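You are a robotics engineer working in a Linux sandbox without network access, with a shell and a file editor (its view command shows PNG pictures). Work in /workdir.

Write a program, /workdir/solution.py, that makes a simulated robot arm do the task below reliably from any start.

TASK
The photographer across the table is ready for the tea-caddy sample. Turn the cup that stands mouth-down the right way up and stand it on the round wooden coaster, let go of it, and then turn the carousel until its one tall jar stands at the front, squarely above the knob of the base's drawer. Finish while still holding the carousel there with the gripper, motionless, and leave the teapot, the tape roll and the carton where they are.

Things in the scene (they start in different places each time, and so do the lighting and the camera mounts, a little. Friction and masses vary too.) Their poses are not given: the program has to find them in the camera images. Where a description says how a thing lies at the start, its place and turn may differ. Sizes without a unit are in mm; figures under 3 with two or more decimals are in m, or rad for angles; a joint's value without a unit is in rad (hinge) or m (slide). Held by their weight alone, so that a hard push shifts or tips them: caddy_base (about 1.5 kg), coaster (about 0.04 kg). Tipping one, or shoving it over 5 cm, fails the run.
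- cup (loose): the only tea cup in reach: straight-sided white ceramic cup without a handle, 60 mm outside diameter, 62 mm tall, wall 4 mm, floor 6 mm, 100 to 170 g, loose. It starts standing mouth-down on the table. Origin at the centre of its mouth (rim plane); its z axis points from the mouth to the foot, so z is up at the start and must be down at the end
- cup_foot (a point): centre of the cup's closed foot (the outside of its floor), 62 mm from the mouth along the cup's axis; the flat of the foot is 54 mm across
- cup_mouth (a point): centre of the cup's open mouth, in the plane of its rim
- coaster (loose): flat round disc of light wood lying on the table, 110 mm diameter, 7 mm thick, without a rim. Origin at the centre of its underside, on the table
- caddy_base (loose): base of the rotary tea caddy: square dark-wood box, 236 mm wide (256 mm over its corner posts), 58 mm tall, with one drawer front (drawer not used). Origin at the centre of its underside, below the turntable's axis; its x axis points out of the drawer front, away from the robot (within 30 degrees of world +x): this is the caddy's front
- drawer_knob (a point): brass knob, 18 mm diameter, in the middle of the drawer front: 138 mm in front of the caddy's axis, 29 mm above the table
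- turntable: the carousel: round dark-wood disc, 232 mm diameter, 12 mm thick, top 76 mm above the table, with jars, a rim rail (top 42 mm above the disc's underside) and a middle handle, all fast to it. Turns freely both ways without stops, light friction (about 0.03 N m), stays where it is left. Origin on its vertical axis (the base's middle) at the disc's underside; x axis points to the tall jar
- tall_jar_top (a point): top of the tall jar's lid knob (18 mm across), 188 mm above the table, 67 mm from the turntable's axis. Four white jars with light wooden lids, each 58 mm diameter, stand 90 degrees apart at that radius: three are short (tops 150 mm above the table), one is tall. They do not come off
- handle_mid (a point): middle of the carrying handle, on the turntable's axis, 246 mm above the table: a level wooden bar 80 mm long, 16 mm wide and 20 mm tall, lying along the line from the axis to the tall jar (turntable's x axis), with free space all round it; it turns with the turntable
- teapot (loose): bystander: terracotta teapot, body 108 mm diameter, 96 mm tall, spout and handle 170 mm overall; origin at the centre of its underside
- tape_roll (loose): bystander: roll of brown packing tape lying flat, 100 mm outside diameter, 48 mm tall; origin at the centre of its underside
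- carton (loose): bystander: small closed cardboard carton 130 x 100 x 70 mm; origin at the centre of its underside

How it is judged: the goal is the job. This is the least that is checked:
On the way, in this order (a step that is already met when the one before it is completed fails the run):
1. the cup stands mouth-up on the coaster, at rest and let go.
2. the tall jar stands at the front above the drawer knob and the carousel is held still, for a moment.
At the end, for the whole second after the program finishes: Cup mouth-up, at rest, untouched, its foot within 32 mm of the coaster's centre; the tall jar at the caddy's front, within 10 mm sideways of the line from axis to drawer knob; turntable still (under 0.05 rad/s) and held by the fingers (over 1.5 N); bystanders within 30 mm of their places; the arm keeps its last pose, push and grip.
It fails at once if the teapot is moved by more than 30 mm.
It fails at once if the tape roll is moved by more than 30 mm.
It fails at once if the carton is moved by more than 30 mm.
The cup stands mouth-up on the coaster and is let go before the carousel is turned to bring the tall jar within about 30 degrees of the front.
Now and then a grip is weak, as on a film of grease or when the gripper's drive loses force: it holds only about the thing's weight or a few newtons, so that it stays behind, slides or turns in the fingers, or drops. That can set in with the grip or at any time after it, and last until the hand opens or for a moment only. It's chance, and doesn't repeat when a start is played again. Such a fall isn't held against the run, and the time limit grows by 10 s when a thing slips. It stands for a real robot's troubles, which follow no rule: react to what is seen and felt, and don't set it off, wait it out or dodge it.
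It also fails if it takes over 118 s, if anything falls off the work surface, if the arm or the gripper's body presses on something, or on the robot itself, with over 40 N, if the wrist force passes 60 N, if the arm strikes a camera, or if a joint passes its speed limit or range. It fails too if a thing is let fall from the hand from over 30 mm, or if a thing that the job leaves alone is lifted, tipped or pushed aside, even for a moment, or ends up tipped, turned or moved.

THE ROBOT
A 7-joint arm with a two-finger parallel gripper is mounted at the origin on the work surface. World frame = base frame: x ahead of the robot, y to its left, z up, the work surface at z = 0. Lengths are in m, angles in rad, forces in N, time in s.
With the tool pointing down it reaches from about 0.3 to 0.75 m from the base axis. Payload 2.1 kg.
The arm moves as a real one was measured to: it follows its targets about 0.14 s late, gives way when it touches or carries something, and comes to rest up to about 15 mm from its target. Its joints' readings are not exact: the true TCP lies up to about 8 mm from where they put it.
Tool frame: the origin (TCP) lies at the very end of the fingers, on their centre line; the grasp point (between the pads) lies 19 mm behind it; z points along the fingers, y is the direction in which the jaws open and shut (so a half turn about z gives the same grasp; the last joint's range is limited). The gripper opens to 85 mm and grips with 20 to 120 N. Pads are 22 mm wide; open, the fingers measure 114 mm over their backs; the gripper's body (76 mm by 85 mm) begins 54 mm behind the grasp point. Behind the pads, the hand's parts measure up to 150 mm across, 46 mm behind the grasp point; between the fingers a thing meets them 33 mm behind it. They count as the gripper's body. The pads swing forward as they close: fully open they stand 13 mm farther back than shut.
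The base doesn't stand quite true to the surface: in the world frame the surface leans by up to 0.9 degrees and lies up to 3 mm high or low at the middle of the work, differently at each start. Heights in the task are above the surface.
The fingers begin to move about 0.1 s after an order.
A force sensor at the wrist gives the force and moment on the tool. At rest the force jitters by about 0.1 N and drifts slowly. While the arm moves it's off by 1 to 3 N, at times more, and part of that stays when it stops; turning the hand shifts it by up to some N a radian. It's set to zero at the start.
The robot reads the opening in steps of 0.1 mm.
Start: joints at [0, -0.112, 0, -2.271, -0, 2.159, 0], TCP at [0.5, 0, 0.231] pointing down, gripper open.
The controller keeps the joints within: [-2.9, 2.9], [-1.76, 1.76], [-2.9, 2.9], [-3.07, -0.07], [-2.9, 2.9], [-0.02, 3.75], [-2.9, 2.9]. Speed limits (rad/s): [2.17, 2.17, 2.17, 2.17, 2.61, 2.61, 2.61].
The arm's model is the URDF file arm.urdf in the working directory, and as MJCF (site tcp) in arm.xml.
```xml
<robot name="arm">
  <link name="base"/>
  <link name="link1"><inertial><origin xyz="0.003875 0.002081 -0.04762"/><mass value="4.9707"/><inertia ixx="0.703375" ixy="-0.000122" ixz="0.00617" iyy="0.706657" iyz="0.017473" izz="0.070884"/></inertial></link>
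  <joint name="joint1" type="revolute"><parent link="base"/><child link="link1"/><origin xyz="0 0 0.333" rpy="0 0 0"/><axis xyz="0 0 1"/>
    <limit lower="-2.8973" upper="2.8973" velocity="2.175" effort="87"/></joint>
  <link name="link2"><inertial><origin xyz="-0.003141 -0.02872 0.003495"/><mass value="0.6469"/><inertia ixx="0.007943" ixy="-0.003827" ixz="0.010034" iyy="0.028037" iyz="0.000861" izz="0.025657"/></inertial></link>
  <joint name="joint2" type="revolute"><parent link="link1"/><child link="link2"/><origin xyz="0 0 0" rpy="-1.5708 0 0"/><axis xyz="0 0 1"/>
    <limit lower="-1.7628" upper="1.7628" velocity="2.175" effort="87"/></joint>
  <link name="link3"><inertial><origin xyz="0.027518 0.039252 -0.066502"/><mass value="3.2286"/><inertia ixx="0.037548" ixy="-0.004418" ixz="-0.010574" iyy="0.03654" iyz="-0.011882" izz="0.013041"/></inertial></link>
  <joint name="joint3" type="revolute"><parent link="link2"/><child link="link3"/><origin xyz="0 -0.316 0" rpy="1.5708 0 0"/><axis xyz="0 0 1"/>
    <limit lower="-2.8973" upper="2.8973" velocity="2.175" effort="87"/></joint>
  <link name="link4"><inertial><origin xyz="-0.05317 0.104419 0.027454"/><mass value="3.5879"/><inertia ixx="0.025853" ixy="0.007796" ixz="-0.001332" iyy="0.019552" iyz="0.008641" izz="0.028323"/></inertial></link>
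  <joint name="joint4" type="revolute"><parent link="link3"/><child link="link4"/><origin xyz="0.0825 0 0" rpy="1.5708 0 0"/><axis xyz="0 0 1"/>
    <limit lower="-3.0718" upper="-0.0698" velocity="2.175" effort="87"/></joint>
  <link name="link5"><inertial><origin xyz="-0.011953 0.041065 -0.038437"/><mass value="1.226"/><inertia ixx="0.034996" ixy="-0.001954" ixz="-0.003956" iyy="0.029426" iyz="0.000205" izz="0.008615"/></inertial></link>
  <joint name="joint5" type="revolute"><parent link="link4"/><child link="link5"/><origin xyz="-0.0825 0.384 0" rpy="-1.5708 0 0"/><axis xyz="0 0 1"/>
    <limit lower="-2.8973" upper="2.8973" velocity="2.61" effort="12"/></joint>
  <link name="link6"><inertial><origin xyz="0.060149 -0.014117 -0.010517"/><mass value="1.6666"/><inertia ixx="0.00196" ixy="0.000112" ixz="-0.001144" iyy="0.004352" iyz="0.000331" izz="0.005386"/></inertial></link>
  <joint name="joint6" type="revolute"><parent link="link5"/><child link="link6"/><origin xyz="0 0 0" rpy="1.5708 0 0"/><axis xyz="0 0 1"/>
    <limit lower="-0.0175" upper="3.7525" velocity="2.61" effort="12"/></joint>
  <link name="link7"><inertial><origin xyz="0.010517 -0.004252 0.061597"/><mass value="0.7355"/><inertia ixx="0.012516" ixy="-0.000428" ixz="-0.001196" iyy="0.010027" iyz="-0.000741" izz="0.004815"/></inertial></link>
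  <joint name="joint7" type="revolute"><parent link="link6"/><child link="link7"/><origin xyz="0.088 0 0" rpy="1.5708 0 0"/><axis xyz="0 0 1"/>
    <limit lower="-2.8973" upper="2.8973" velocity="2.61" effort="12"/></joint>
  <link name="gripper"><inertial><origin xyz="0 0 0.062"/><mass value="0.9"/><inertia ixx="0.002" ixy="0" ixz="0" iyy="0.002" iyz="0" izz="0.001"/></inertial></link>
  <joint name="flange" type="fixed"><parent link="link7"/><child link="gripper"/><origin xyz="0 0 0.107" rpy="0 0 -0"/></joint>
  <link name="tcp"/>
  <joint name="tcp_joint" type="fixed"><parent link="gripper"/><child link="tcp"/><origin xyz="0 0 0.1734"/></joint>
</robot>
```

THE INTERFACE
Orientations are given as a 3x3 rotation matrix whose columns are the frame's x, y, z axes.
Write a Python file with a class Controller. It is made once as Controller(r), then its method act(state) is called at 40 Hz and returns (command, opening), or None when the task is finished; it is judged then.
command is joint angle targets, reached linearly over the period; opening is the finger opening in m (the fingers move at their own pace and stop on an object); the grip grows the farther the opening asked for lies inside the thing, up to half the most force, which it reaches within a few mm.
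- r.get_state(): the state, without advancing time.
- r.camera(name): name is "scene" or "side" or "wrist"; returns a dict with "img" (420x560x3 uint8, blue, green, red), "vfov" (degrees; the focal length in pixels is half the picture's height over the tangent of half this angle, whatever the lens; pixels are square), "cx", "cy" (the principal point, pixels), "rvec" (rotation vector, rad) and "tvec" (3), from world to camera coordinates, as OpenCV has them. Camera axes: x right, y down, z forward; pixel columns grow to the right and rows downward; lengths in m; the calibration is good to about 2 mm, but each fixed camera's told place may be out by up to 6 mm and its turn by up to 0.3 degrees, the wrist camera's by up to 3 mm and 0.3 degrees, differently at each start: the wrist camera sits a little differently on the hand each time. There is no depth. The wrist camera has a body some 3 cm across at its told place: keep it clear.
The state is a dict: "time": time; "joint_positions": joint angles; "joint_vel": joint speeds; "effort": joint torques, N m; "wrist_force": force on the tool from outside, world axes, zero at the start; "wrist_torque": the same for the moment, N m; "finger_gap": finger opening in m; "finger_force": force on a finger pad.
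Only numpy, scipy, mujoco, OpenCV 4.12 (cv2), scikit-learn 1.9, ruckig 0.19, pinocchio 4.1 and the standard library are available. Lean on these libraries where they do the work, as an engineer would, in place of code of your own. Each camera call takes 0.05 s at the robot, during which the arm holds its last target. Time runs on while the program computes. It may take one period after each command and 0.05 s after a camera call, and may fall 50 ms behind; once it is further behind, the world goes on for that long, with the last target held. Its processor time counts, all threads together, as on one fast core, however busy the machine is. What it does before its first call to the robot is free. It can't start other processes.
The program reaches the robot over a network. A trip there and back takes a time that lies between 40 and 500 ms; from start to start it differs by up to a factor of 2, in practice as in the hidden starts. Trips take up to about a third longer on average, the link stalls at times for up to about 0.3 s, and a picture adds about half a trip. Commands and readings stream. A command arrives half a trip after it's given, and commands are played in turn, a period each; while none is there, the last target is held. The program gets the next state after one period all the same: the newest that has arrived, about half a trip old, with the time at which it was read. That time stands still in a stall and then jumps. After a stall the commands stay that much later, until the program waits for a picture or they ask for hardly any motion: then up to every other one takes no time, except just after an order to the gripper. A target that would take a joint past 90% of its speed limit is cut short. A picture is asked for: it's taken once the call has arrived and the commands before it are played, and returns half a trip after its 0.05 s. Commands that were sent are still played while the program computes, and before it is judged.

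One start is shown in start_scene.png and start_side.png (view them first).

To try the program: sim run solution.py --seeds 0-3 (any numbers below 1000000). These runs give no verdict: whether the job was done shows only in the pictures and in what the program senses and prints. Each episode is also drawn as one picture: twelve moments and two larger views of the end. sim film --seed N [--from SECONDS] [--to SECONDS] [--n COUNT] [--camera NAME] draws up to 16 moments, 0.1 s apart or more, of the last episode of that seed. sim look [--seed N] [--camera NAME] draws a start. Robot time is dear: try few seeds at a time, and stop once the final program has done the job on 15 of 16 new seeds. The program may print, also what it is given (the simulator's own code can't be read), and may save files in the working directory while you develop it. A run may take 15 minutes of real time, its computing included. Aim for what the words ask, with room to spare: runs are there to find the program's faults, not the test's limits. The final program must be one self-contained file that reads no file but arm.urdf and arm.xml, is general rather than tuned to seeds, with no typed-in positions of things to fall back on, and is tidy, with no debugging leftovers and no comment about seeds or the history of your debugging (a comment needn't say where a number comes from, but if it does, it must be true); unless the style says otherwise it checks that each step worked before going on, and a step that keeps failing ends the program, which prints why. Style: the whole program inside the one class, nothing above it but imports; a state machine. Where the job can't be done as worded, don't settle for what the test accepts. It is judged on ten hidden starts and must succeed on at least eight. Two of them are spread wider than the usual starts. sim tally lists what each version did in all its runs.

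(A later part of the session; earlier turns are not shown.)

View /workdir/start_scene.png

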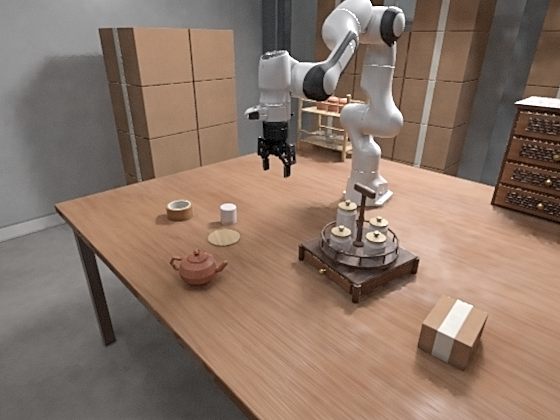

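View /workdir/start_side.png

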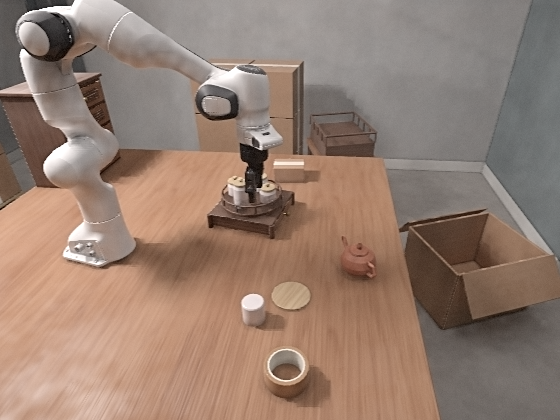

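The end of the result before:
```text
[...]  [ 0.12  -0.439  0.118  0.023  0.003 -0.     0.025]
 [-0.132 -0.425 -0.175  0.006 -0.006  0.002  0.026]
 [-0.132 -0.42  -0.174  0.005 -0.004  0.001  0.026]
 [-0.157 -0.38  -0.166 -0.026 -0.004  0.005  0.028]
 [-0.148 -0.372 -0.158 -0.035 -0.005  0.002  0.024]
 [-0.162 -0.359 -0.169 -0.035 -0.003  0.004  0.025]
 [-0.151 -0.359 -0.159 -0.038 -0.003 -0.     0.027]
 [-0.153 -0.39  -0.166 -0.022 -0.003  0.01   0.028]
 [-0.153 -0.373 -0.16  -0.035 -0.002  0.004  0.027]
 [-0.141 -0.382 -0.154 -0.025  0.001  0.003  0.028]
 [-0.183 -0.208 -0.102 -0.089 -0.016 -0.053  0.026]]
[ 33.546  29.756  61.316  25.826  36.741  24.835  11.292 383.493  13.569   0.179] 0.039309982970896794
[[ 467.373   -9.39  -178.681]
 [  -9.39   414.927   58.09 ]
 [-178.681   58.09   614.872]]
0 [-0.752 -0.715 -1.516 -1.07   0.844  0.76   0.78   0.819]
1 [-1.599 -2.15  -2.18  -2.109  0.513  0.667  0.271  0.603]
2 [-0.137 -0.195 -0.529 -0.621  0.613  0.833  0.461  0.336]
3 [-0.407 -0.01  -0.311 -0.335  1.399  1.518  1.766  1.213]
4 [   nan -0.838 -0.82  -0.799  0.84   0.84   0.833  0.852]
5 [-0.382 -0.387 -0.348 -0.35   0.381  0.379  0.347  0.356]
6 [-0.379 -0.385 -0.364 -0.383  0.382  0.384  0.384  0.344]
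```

```bash
cd /workdir; cat > dev/an3.py <<'E'
import pickle,numpy as np,mujoco
from scipy.optimize import least_squares
from scipy.interpolate import interp1d
from scipy.spatial import cKDTree
np.set_printoptions(precision=3,suppress=True,linewidth=180)
log,pics=pickle.load(open('dev/data/probe1.pkl','rb'))
m=mujoco.MjModel.from_xml_path('arm.xml'); d=mujoco.MjData(m)
def jac(q,v):
    d.qpos[:]=q; d.qvel[:]=v; mujoco.mj_forward(m,d); J=np.zeros((6,7))
    mujoco.mj_jacBody(m,d,J[:3],J[3:],m.site_bodyid[0]); return J,d.qfrc_bias.copy()
A=lambda k:np.array([l[0][k] for l in log]); Q,V,E,T=A('joint_positions'),A('joint_vel'),A('effort'),A('time'); C=np.array([l[1] for l in log])
Cf=interp1d(np.arange(len(C)),C,axis=0)(np.arange(0,len(C)-1,.02))
JJ=[jac(q,v) for q,v in zip(Q,V)]
b=np.array([0,-.4,0,0,0,0,.025])
def played(x):
    o=[]
    for (J,g),q,v,e in zip(JJ,Q,V,E):
        K=np.diag([40,30,50,25,35,25,10])+J.T@np.diag([400]*3+[15]*3)@J
        D=np.diag(x[:7])+J.T@np.diag([x[7]]*3+[x[8]]*3)@J
        o.append(q+np.linalg.solve(K,e+b-g+D@v))
    return np.array(o)
def res(x,full=False):
    P=played(x); r=[];k=[]
    for i in range(40,len(P)):
        s=Cf[(i-40)*50:i*50]; j=np.argmin(((s-P[i])**2).sum(1)); r.append(P[i]-s[j]); k.append(40-j/50)
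    return (np.array(r),np.array(k)) if full else np.ravel(r)
x0=np.array([4,6,5,5,3,2,1,37,2.]); print(res(x0).std(),res(x0*0).std(),res(x0*.7).std(),res(x0*1.3).std())
r,k=res(x0,True); mv=np.abs(V[40:]).max(1)>.2; print(k[mv][::8])
s=least_squares(res,x0,diff_step=1e-2,max_nfev=10); print(s.x,res(s.x).std())
print(np.diff(T)[:120])
E
python dev/an3.py
```

```text
0.001174428872164158 0.005711163738129975 0.0024517870598582013 0.0017106714585798702
[ 9.02  9.7   9.84  9.96 10.1  10.12 10.88 10.34 10.3  10.54 10.22 10.82  8.18  8.88  8.54 10.54  8.86  8.48  9.66 10.36 10.1  10.02 11.92  9.76 10.78 10.38 10.12 10.08  9.78
 10.54 13.3  13.06 13.42 13.82 13.52 13.64 15.46  9.26  9.08  9.18  9.24  9.24 11.24 10.16  9.8  10.3  10.06]
[ 5.23   6.007  6.451  5.59   2.932  2.125  1.053 38.749  2.014] 0.0007643745406866472
[0.767 0.025 0.025 0.075 0.017 0.025 0.025 0.033 0.025 0.008 0.008 0.025 0.025 0.058 0.025 0.025 0.025 0.017 0.017 0.025 0.042 0.025 0.025 0.025 0.025 0.025 0.025 0.    0.042
 0.017 0.025 0.025 0.033 0.025 0.017 0.017 0.025 0.025 0.05  0.025 0.025 0.025 0.008 0.025 0.025 0.025 0.025 0.025 0.042 0.025 0.025 0.025 0.025 0.025 0.025 0.025 0.008 0.008
 0.025 0.025 0.008 0.025 0.025 0.075 0.025 0.025 0.025 0.025 0.025 0.025 0.017 0.025 0.025 0.033 0.025 0.025 0.025 0.025 0.025 0.025 0.025 0.025 0.025 0.025 0.025 0.025 0.025
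 0.025 0.025 0.008 0.025 0.025 0.042 0.025 0.025 0.025 0.025 0.025 0.025 0.025 0.025 0.3   0.033 0.025 0.025 0.033 0.025 0.025 0.025 0.025 0.017 0.025 0.025 0.025 0.025 0.025
 0.033 0.025 0.017 0.017]
```

```bash
cd /workdir; cat > dev/an4.py <<'E'
exec(open('dev/an3.py').read().split("b=np.array")[0])
F=np.array([e-g for e,(J,g) in zip(E,JJ)])
for j,(a,b) in [(6,(9.4,10.1)),(5,(21.2,23)),(3,(21.2,23.2)),(1,(18.4,20.2))]:
    k=np.where((T>a)&(T<b))[0][::3]; print('joint',j); print(np.round((Q[k,j]-Q[k[0],j])*1000,1)); print(np.round(F[k,j],2))
E
python dev/an4.py
cat > dev/probe2.py <<'E'
exec(open('dev/probe1.py').read().replace('class Controller','class Base'))
class Controller(Base):
    def run(s):
        s.pic('scene'); yield
        yield from s.go([.5,0,.38],0,0,.9,0)
        yield from s.go([.47,-.17,.5],0,0,1.1,.4); s.pic('wrist','scene','side')
        yield from s.go([.56,.17,.42],0,0,1.4,.4); s.pic('wrist')
        yield from s.go([.52,.26,.42],1.6,0,1.5,.4); s.pic('wrist')
        pickle.dump((s.log,s.pics),open('dev/data/p2_%d.pkl'%int(s.pics[0][1]['vfov']*1e4),'wb')); print('id',int(s.pics[0][1]['vfov']*1e4))
    def pic(s,*names):
        for n in names:
            c=s.r.camera(n); st=s.r.get_state(); s.pics.append((n,c,st,s.q.copy()))
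        print(round(st['time'],2),end=' ')
E
time sim run dev/probe2.py --seeds 2-13 | grep -v drawn
```

```text
joint 6
[  0.    0.   -0.    0.    0.    0.  -11.3 -34.8]
[ 0.39  0.39  0.39  0.37  0.2  -0.26 -0.52 -0.5 ]
joint 5
[  0.   -0.   -0.   -0.1  -0.    0.   -0.   -0.1  -0.1   0.   -0.   -0.   -0.1  -0.   -0.   -0.   -0.6  -3.3  -7.5 -10.  -12.9 -14.9 -15.7 -16.2]
[ 0.39  0.39  0.38  0.39  0.38  0.37  0.36  0.33  0.29  0.25  0.21  0.15  0.11  0.01 -0.08 -0.3  -0.35 -0.34 -0.33 -0.33 -0.34 -0.34 -0.35 -0.33]
joint 3
[ 0.   0.   0.  -0.  -0.   0.1  0.   0.   0.   0.   0.   0.  -0.   0.2  0.6  2.8  4.9  7.7 10.4 11.8 13.1 13.8 14.  14.  14.  14.  14. ]
[-0.39 -0.39 -0.39 -0.39 -0.39 -0.32 -0.21 -0.05  0.2   0.41  0.72  1.11  1.35  1.62  1.67  1.57  1.52  1.47  1.39  1.35  1.33  1.34  1.35  1.37  1.4   1.4   1.39]
joint 1
[ 0.  -0.   0.   0.   0.   0.   0.  -0.   0.  -0.   0.1  0.7  2.2  3.2  7.   9.  13.2 15.6 18.9 21.2 22.7 23.8 25.  25.4]
[0.05 0.03 0.04 0.04 0.06 0.12 0.19 0.38 0.67 0.74 0.9  0.98 0.95 0.91 0.78 0.73 0.62 0.58 0.53 0.5  0.5  0.5  0.53 0.58]
seed 2: ran (9.21 s)
  peaks (forces smoothed over 0.04 s; joint_speed as a share of its limit): {'wrist_N': 2.49, 'joint_speed': 0.65}
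  printed:
    0.26 3.52 5.64 7.83 id 605240
seed 3: ran (10.27 s)
  peaks (forces smoothed over 0.04 s; joint_speed as a share of its limit): {'wrist_N': 2.09, 'joint_speed': 0.64}
  printed:
    0.32 4.19 6.47 8.79 id 605240
seed 4: ran (9.41 s)
  peaks (forces smoothed over 0.04 s; joint_speed as a share of its limit): {'wrist_N': 2.43, 'joint_speed': 0.65}
  printed:
    0.25 3.61 5.8 8.03 id 605240
seed 5: ran (10.42 s)
  peaks (forces smoothed over 0.04 s; joint_speed as a share of its limit): {'wrist_N': 2.11, 'joint_speed': 0.65}
  printed:
    0.46 4.31 6.6 9.0 id 605240
seed 6: ran (9.13 s)
  peaks (forces smoothed over 0.04 s; joint_speed as a share of its limit): {'wrist_N': 2.52, 'joint_speed': 0.64}
  printed:
    0.17 3.46 5.58 7.76 id 605240
seed 7: ran (9.43 s)
  peaks (forces smoothed over 0.04 s; joint_speed as a share of its limit): {'wrist_N': 2.09, 'joint_speed': 0.66}
  printed:
    0.28 3.69 5.83 8.01 id 605240
seed 8: ran (9.45 s)
  peaks (forces smoothed over 0.04 s; joint_speed as a share of its limit): {'wrist_N': 2.23, 'joint_speed': 0.66}
  printed:
    0.26 3.62 5.78 8.07 id 605240
seed 9: ran (9.5 s)
  peaks (forces smoothed over 0.04 s; joint_speed as a share of its limit): {'wrist_N': 2.08, 'joint_speed': 0.66}
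  printed:
    0.28 3.73 5.87 8.09 id 605240
seed 10: ran (10.43 s)
  peaks (forces smoothed over 0.04 s; joint_speed as a share of its limit): {'wrist_N': 3.26, 'joint_speed': 0.65}
  printed:
    0.33 4.24 6.55 8.98 id 605240
seed 11: ran (9.65 s)
  peaks (forces smoothed over 0.04 s; joint_speed as a share of its limit): {'wrist_N': 2.06, 'joint_speed': 0.66}
  printed:
    0.28 3.72 5.97 8.25 id 605240
seed 12: ran (10.46 s)
  peaks (forces smoothed over 0.04 s; joint_speed as a share of its limit): {'wrist_N': 2.3, 'joint_speed': 0.66}
  printed:
    0.33 4.26 6.54 9.01 id 605240
seed 13: ran (10.2 s)
  peaks (forces smoothed over 0.04 s; joint_speed as a share of its limit): {'wrist_N': 2.07, 'joint_speed': 0.66}
  printed:
    0.33 4.11 6.44 8.78 id 605240
12 run

real	1m43.137s
user	0m0.057s
sys	0m0.010s
```

```bash
cd /workdir; cat > dev/core.py <<'E'
import cv2
import mujoco
import numpy as np
from ruckig import InputParameter, Ruckig, Trajectory
from scipy.interpolate import CubicSpline
from scipy.spatial.transform import Rotation

class Core:
    DT = 0.025
    HUB = 0.014
    Q_LOW = np.array([-2.9, -1.76, -2.9, -3.07, -2.9, -0.02, -2.9])
    Q_HIGH = np.array([2.9, 1.76, 2.9, -0.07, 2.9, 3.75, 2.9])
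    Q_REST = np.array([0, 0.2, 0, -2.1, 0, 2.3, 0])
    Q_WEIGHT = np.array([0.5, 0.5, 1.0, 0.5, 0.5, 0.7, 0.05])
    Q_SPEED = np.array([1.1, 1.1, 1.1, 1.1, 1.5, 1.5, 1.6])
    K_JOINT = np.diag([40.0, 30, 50, 25, 35, 25, 10])
    D_JOINT = np.diag([4.0, 6, 5, 5, 3, 2, 1])
    K_FLANGE = np.diag([400.0] * 3 + [15.0] * 3)
    D_FLANGE = np.diag([37.0] * 3 + [2.0] * 3)
    FRICTION = np.array([0.85, 1.2, 0.5, 0.85, 0.75, 0.33, 0.35])
    BIAS = np.array([0, -1.0, 0, 0.55, 0, 0, 0])
    def __init__(self, r):
        self.r=r
        self.model = mujoco.MjModel.from_xml_path("arm.xml"); self.data = mujoco.MjData(self.model)
        self.state = r.get_state()
        self.q = np.array(self.state["joint_positions"]); self.command=self.q.copy()
        p,R=self.fk(self.q); self.pose=np.r_[p,0,0]
        self.torque=np.zeros(7); self.opening=.085; self.lag=.3
        self.log=[]; self.pics=[]; self.gen=self.run()
    def fk(self, q):
        self.data.qpos[:] = q
        mujoco.mj_kinematics(self.model, self.data)
        rot = self.data.site_xmat[0].reshape(3, 3).copy()
        return self.data.site_xpos[0] - self.HUB * rot[:, 2], rot
    def jacobian(self, point):
        jac = np.zeros((6, 7))
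        mujoco.mj_comPos(self.model, self.data)
        mujoco.mj_jac(self.model, self.data, jac[:3], jac[3:], point, self.model.site_bodyid[0])
        return jac
    @staticmethod
    def hand_rotation(yaw, tilt):
        c, s, ct, st = np.cos(yaw), np.sin(yaw), np.cos(tilt), np.sin(tilt)
        return np.array([[c * ct, s, c * st], [s * ct, -c, s * st], [st, 0, -ct]])
    def ik(self, pose, q):
        goal = self.hand_rotation(pose[3], pose[4])
        for _ in range(40):
            point, rot = self.fk(q)
            jac = self.jacobian(point)
            error = np.r_[pose[:3] - point, cv2.Rodrigues(goal @ rot.T)[0].ravel()]
            excess = np.clip(q, self.Q_LOW + 0.3, self.Q_HIGH - 0.3) - q
            step = np.linalg.solve(1e5 * jac.T @ jac + np.diag(self.Q_WEIGHT**2 + 30 * (excess != 0)),
                                   1e5 * jac.T @ error + self.Q_WEIGHT**2 * (self.Q_REST - q) + 30 * excess)
            size = np.abs(step).max()
            q = q + step * min(1, 0.4 / max(size, 1e-9))
            if size < 2e-3: break
        return q
    def servo(self, q, speed=None, accel=None):
        moved = q - self.q
        self.torque += (self.BIAS + self.FRICTION * np.sign(moved) - self.torque) * np.minimum(np.abs(moved) / 7e-4, 0.35)
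        self.q = q
        self.fk(q)
        jac = self.jacobian(self.data.xpos[-1])
        self.stiffness = self.K_JOINT + jac.T @ self.K_FLANGE @ jac
        torque = self.torque.copy()
        if speed is not None:
            inertial=np.zeros(7)
            mujoco.mj_forward(self.model, self.data); mujoco.mj_mulM(self.model, self.data, inertial, accel)
            torque += (self.D_JOINT + jac.T @ self.D_FLANGE @ jac) @ speed + inertial
        self.command = np.clip(q + np.linalg.solve(self.stiffness, torque), self.Q_LOW + 0.02, self.Q_HIGH - 0.02)
    def move(self, goal, speed=0.4):
        goal=np.array(goal,float); delta = goal - self.pose
        n = int(max(np.linalg.norm(delta[:3]) / 0.03, np.abs(delta[3:]).max() / 0.15)) + 3
        along = np.linspace(0, 1, n); path = [self.q]
        for s in along[1:]: path.append(self.ik(self.pose + s * delta, path[-1]))
        spline = CubicSpline(along, path)
        rate = 1 / max((np.abs(spline(along, 1)) / self.Q_SPEED).max(), np.linalg.norm(delta[:3]) / speed, 0.02)
        inp = InputParameter(1); inp.target_position = [1.0]
        inp.max_velocity, inp.max_acceleration, inp.max_jerk = [rate], [rate / 0.4], [rate / 0.08]
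        traj = Trajectory(1); Ruckig(1).calculate(inp, traj)
        for t in np.arange(self.DT, traj.duration + self.DT, self.DT):
            (s,), (v,), (a,) = traj.at_time(min(t, traj.duration))
            self.servo(spline(s), spline(s, 1) * v, spline(s, 2) * v * v + spline(s, 1) * a)
            yield
        self.pose = goal
    def wait(self,T):
        for _ in range(int(T/self.DT)): yield
    def act(s,st):
        s.state=st
        try: next(s.gen)
        except StopIteration: return None
        s.log.append((st,s.command.copy(),s.q.copy(),s.torque.copy()))
        return s.command.copy(),s.opening
E
cat > dev/probe2_body.py <<'E'
import pickle
class Controller(Core):
    def run(s):
        s.pic('scene'); yield
        yield from s.move([.5,0,.38,0,0])
        yield from s.move([.47,-.17,.5,0,0]); yield from s.wait(.2); s.pic('wrist','scene','side')
        yield from s.move([.56,.17,.42,0,0]); yield from s.wait(.2); s.pic('wrist')
        yield from s.move([.52,.26,.42,1.6,0]); yield from s.wait(.2); s.pic('wrist')
        n=int(abs(s.pics[0][1]['tvec'][0])*1e7)
        pickle.dump((s.log,s.pics),open('dev/data/q_%d.pkl'%n,'wb')); print('id',n)
    def pic(s,*names):
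        for n in names:
            c=s.r.camera(n); st=s.r.get_state(); s.pics.append((n,c,st,s.q.copy()))
        print(np.round((s.fk(st['joint_positions'])[0]-s.pose[:3])*1000,1),np.round((st['joint_positions']-s.q)*1000),round(abs(st['joint_vel']).max(),3))
E
cat dev/core.py dev/probe2_body.py > dev/probe2.py; mv dev/data/p2_605240.pkl dev/data/q_13.pkl; sim run dev/probe2.py --seeds 8-9 | grep -v drawn; ls dev/data
```

```text
seed 8: ran (9.11 s)
  peaks (forces smoothed over 0.04 s; joint_speed as a share of its limit): {'wrist_N': 1.8, 'joint_speed': 0.61}
  printed:
    [-0.  0. -0.] [-0. -0.  0. -0. -0. -0. -0.] 0.003
    [ 1.1  0.8 -1.4] [ 8.  3. -5.  0. -1.  1.  2.] 0.002
    [ 0.1 -0.  -1.3] [ 1.  1. -2. -1.  2.  1. -3.] 0.002
    [ 1.6  0.2 -1.6] [ 1.  7. -3.  6.  2. -1. -1.] 0.002
    id 3688440
seed 9: ran (9.23 s)
  peaks (forces smoothed over 0.04 s; joint_speed as a share of its limit): {'wrist_N': 1.84, 'joint_speed': 0.61}
  printed:
    [-0.  -0.  -0.1] [-0.  0. -0. -0.  0. -0. -0.] 0.003
    [ 0.1  1.5 -1. ] [ 9. -2. -5. -4. -1.  2.  3.] 0.003
    [ 0.   0.2 -1.5] [ 2.  2. -2. -1.  2.  1. -3.] 0.003
    [ 1.6  0.1 -1.6] [ 1.  7. -3.  5.  2. -1. -1.] 0.003
    id 3830878
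2 run
probe1.pkl
q_13.pkl
q_3688440.pkl
q_3830878.pkl
```

```bash
cd /workdir; sim run dev/probe2.py --seeds 2,5,7,12,14,15,16,17 | grep -v -e drawn -e peaks -e printed
python - <<'E'
import pickle,glob,cv2,numpy as np
F=sorted(glob.glob('dev/data/q_*.pkl')); print(F)
P=[pickle.load(open(f,'rb'))[1] for f in F]
for name,ks in [('a',[1]),('b',[4])]:
    im=[p[k][1]['img'] for p in P for k in ks]; im+=[im[0]*0]*(12-len(im))
    cv2.imwrite(f'dev/m{name}.png',np.vstack([np.hstack(im[i*3:i*3+3]) for i in range(4)]))
E
```

View /workdir/dev/ma.png

View /workdir/dev/mb.png

```text
seed 2: ran (9.0 s)
    [ 0. -0.  0.] [-0. -0.  0.  0. -0. -0. -0.] 0.002
    [ 0.1  1.5 -1. ] [ 9. -2. -5. -4. -1.  2.  3.] 0.002
    [ 0.3  0.  -0.7] [ 1.  2. -3.  1.  2. -0. -3.] 0.019
    [ 1.5  0.2 -1.6] [ 1.  7. -3.  5.  2. -1. -1.] 0.003
    id 3928918
seed 5: ran (9.95 s)
    [0. 0. 0.] [ 0. -0.  0.  0.  0.  0.  0.] 0.004
    [ 0.1  1.3 -0.9] [ 8. -1. -5. -4. -1.  2.  3.] 0.003
    [ 0.1  0.1 -1.3] [ 1.  1. -2. -1.  2.  1. -3.] 0.002
    [ 1.5  0.2 -1.6] [ 1.  7. -3.  5.  2. -1. -1.] 0.004
    id 3989861
seed 7: ran (9.11 s)
    [0. 0. 0.] [ 0. -0.  0.  0.  0.  0. -0.] 0.003
    [ 0.1  1.5 -0.9] [ 9. -2. -5. -4. -1.  2.  3.] 0.004
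    [ 0.1 -0.  -1.3] [ 1.  1. -2. -1.  2.  1. -3.] 0.005
    [ 1.6  0.2 -1.7] [ 1.  7. -3.  5.  2. -1. -1.] 0.003
    id 3881658
seed 12: ran (10.11 s)
    [ 0. -0.  0.] [-0.  0. -0.  0. -0. -0. -0.] 0.003
    [ 0.1  1.5 -1. ] [ 9. -2. -5. -4. -1.  2.  3.] 0.003
    [ 0.1 -0.  -1.5] [ 2.  2. -3. -1.  2.  1. -3.] 0.004
    [ 1.6  0.1 -1.6] [ 1.  7. -3.  6.  2. -1. -2.] 0.002
    id 3987897
seed 14: ran (9.64 s)
    [0. 0. 0.] [ 0. -0.  0.  0. -0.  0. -0.] 0.003
    [ 0.1  1.6 -1. ] [ 9. -2. -5. -4. -1.  2.  3.] 0.004
    [ 0.1 -0.  -1.3] [ 1.  1. -2. -1.  2.  1. -3.] 0.003
    [ 1.6  0.1 -1.6] [ 1.  7. -3.  5.  2. -1. -1.] 0.002
    id 3874700
seed 15: ran (9.55 s)
    [-0.  0. -0.] [ 0. -0.  0. -0.  0. -0. -0.] 0.002
    [ 0.1  1.5 -1. ] [ 9. -2. -5. -4. -1.  2.  3.] 0.002
    [ 0.1 -0.  -1.4] [ 1.  2. -2. -1.  2.  1. -3.] 0.006
    [ 1.8  0.  -1.8] [ 1.  8. -3.  6.  1. -1. -1.] 0.003
    id 3665456
seed 16: ran (9.27 s)
    [0. 0. 0.] [ 0. -0.  0.  0. -0. -0. -0.] 0.005
    [ 0.1  1.5 -1. ] [ 9. -2. -5. -4. -1.  2.  3.] 0.003
    [ 0.1 -0.  -1.4] [ 1.  1. -2. -1.  2.  1. -3.] 0.004
    [ 1.7  0.1 -1.7] [ 1.  7. -3.  6.  2. -1. -1.] 0.004
    id 3873899
seed 17: ran (9.15 s)
    [-0. -0. -0.] [-0. -0.  0. -0. -0. -0. -0.] 0.003
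    [ 0.1  1.6 -1. ] [ 9. -2. -5. -4. -1.  2.  3.] 0.005
    [ 0.1  0.  -1.3] [ 1.  1. -2. -1.  2.  1. -3.] 0.004
    [ 1.6  0.2 -1.6] [ 1.  7. -3.  5.  2. -1. -1.] 0.002
    id 3499099
8 run
['dev/data/q_13.pkl', 'dev/data/q_3499099.pkl', 'dev/data/q_3665456.pkl', 'dev/data/q_3688440.pkl', 'dev/data/q_3830878.pkl', 'dev/data/q_3873899.pkl', 'dev/data/q_3874700.pkl', 'dev/data/q_3881658.pkl', 'dev/data/q_3928918.pkl', 'dev/data/q_3987897.pkl', 'dev/data/q_3989861.pkl']
```

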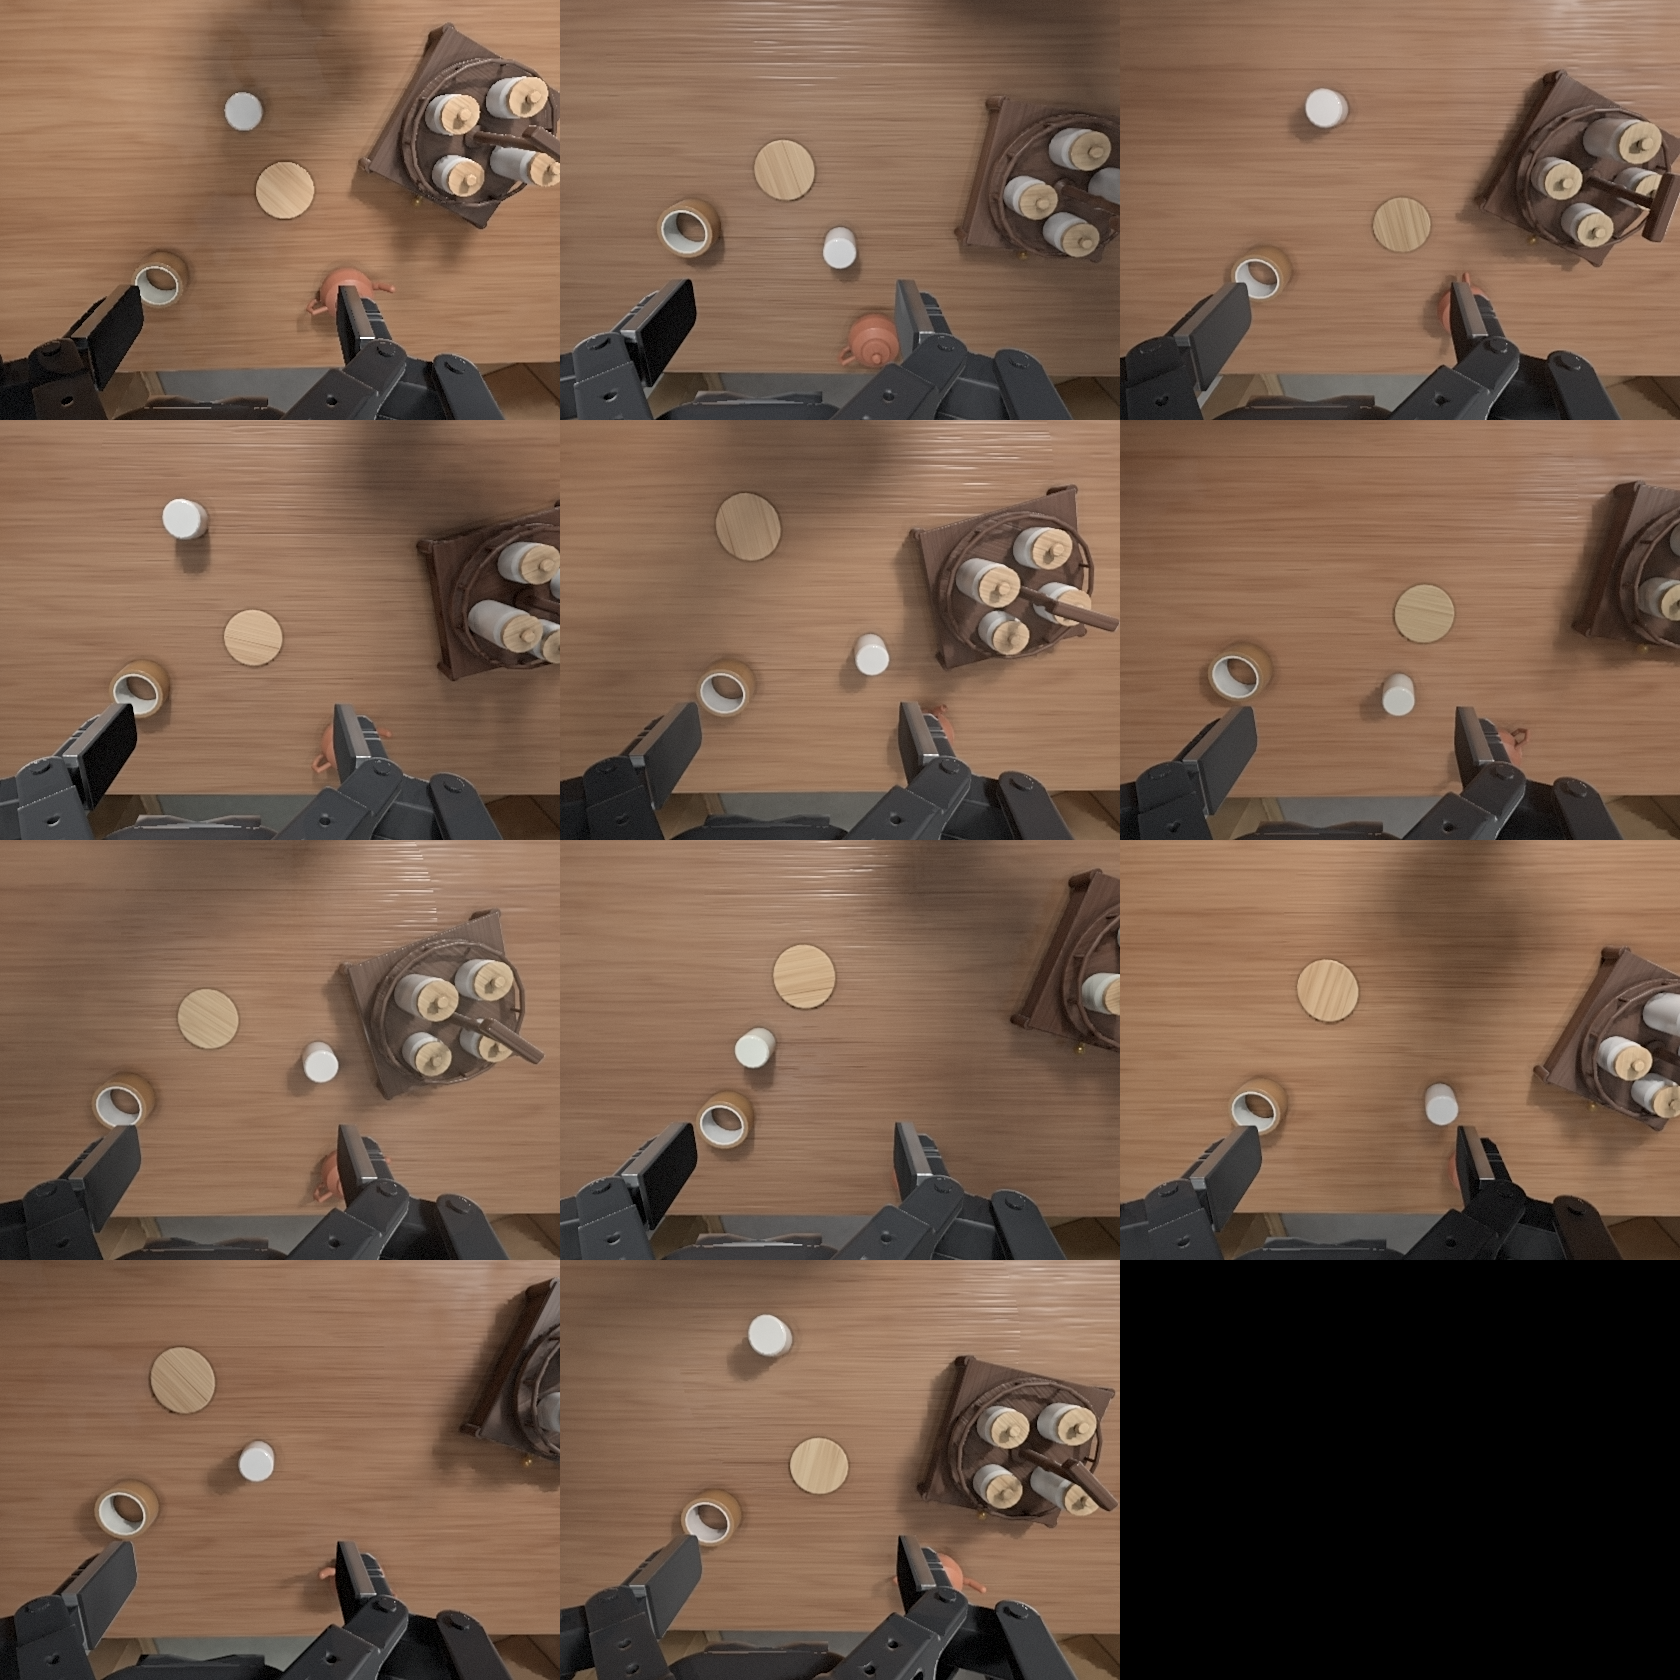

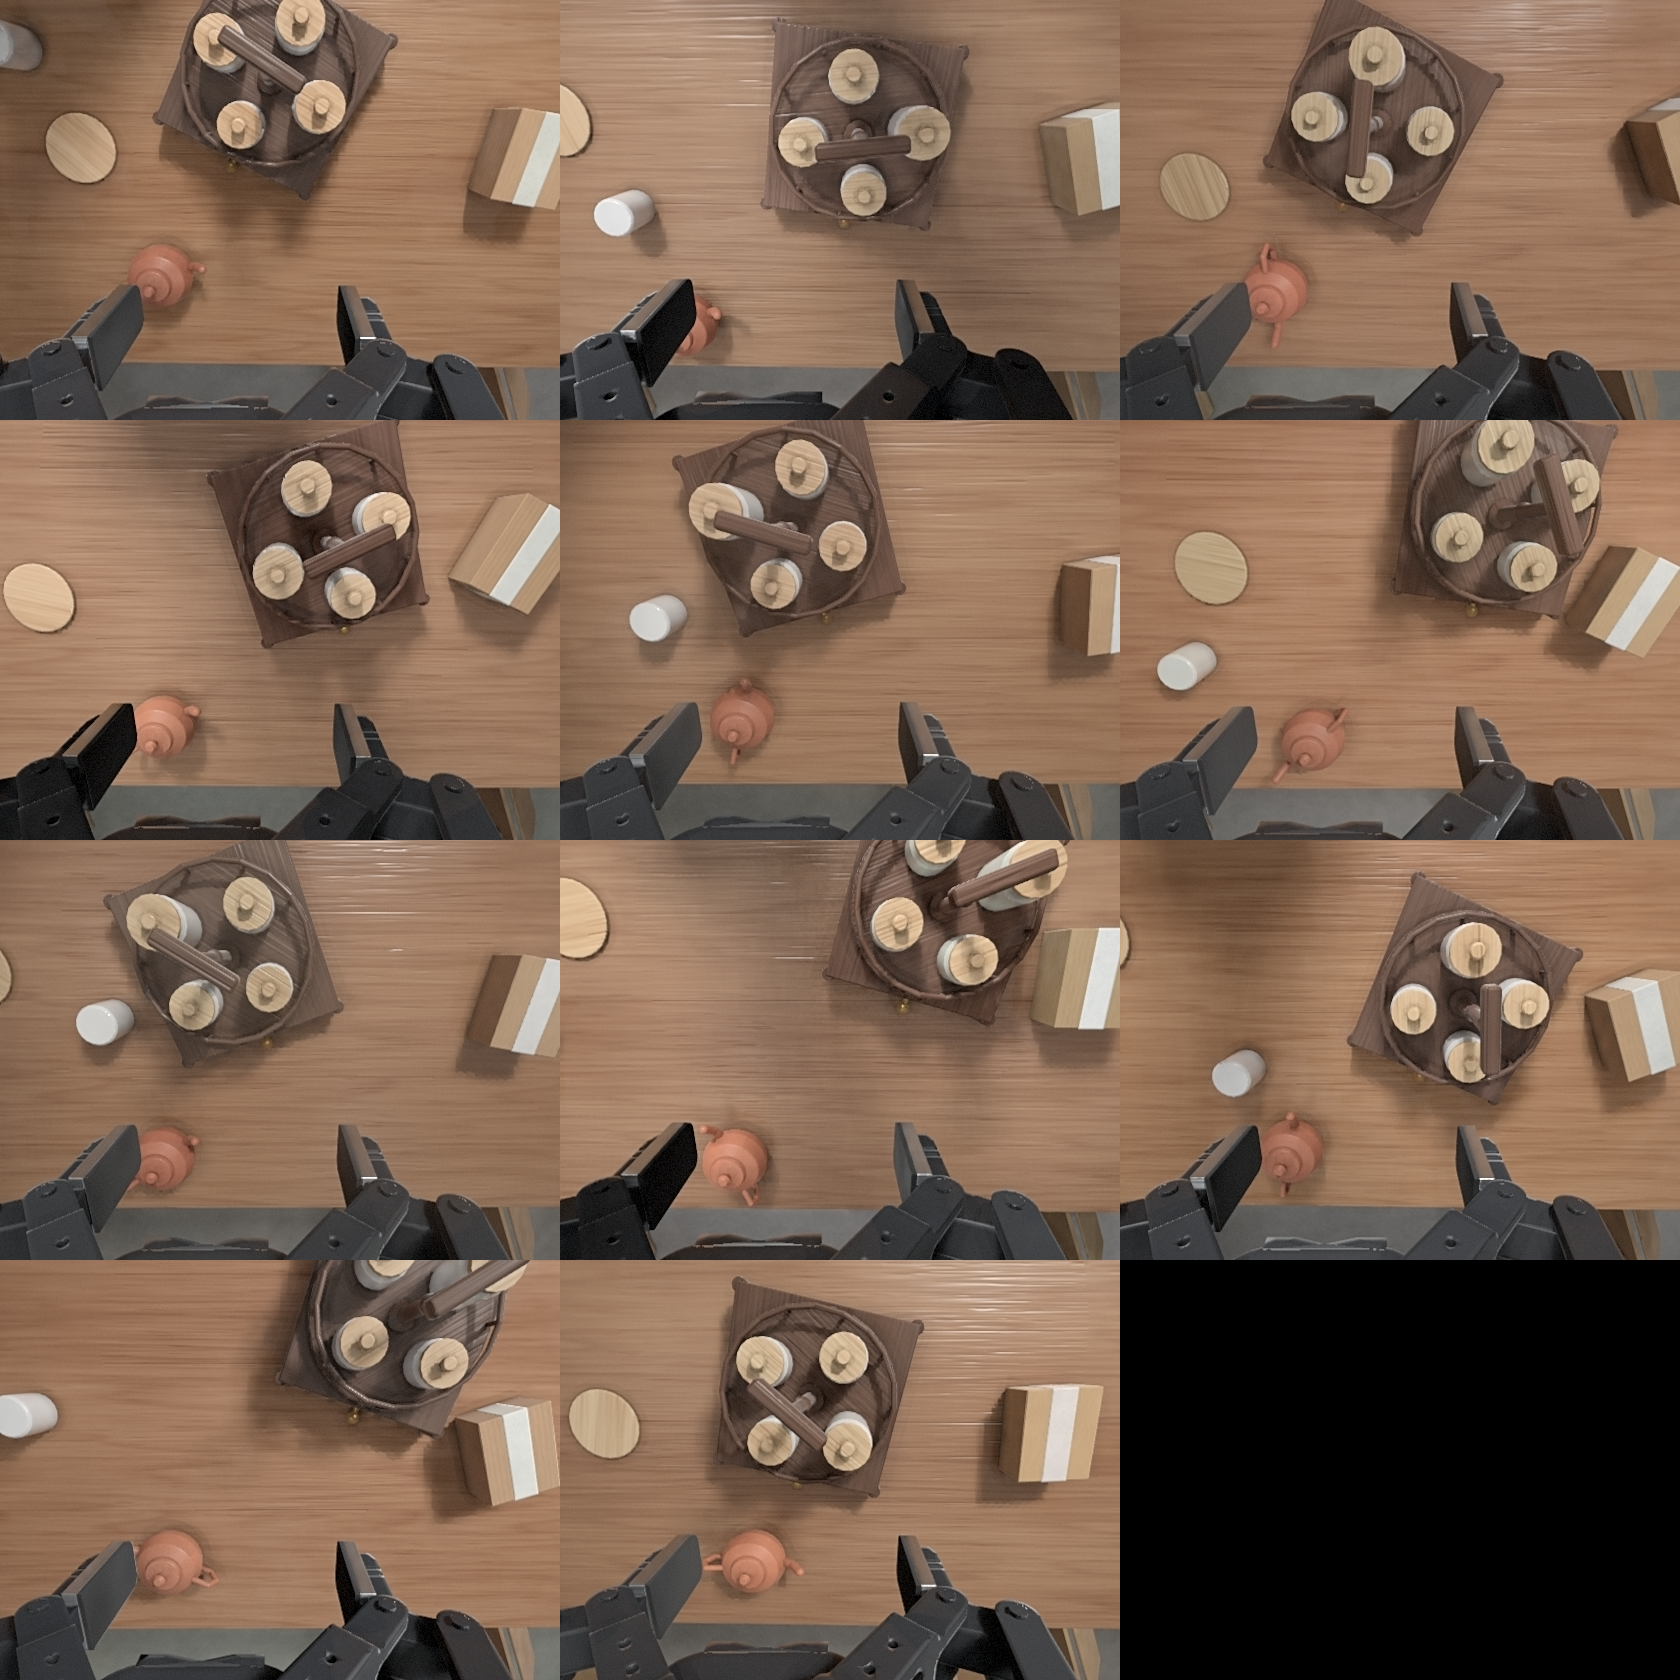

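```bash
cd /workdir; cat > dev/an5.py <<'E'
import pickle,glob,cv2,numpy as np
F=sorted(glob.glob('dev/data/q_*.pkl'))
P=[pickle.load(open(f,'rb'))[1] for f in F]
def feat(img):
    f=np.log(cv2.GaussianBlur(img.astype(np.float32),(0,0),.8)+6); B,G,R=cv2.split(f)
    warm=R-B; k=warm>.3
    w0=np.median(warm[k]); h0=np.median(((G-B)/np.maximum(warm,.1))[k]); 
    hue=(G-B)-h0*warm
    return warm/w0,hue/w0,G-np.median(G[k])
rows=[]
for i,k in [(4,1),(6,4),(3,2),(9,3),(10,3)]:
    img=P[i][k][1]['img']; w,h,l=feat(img)
    g=lambda x:cv2.cvtColor(np.clip(x,0,255).astype(np.uint8),cv2.COLOR_GRAY2BGR)
    rows.append(np.hstack([img,g(w*170),g(128+h*500)]))
cv2.imwrite('dev/m.png',np.vstack(rows))
E
python dev/an5.py
```

View /workdir/dev/m.png

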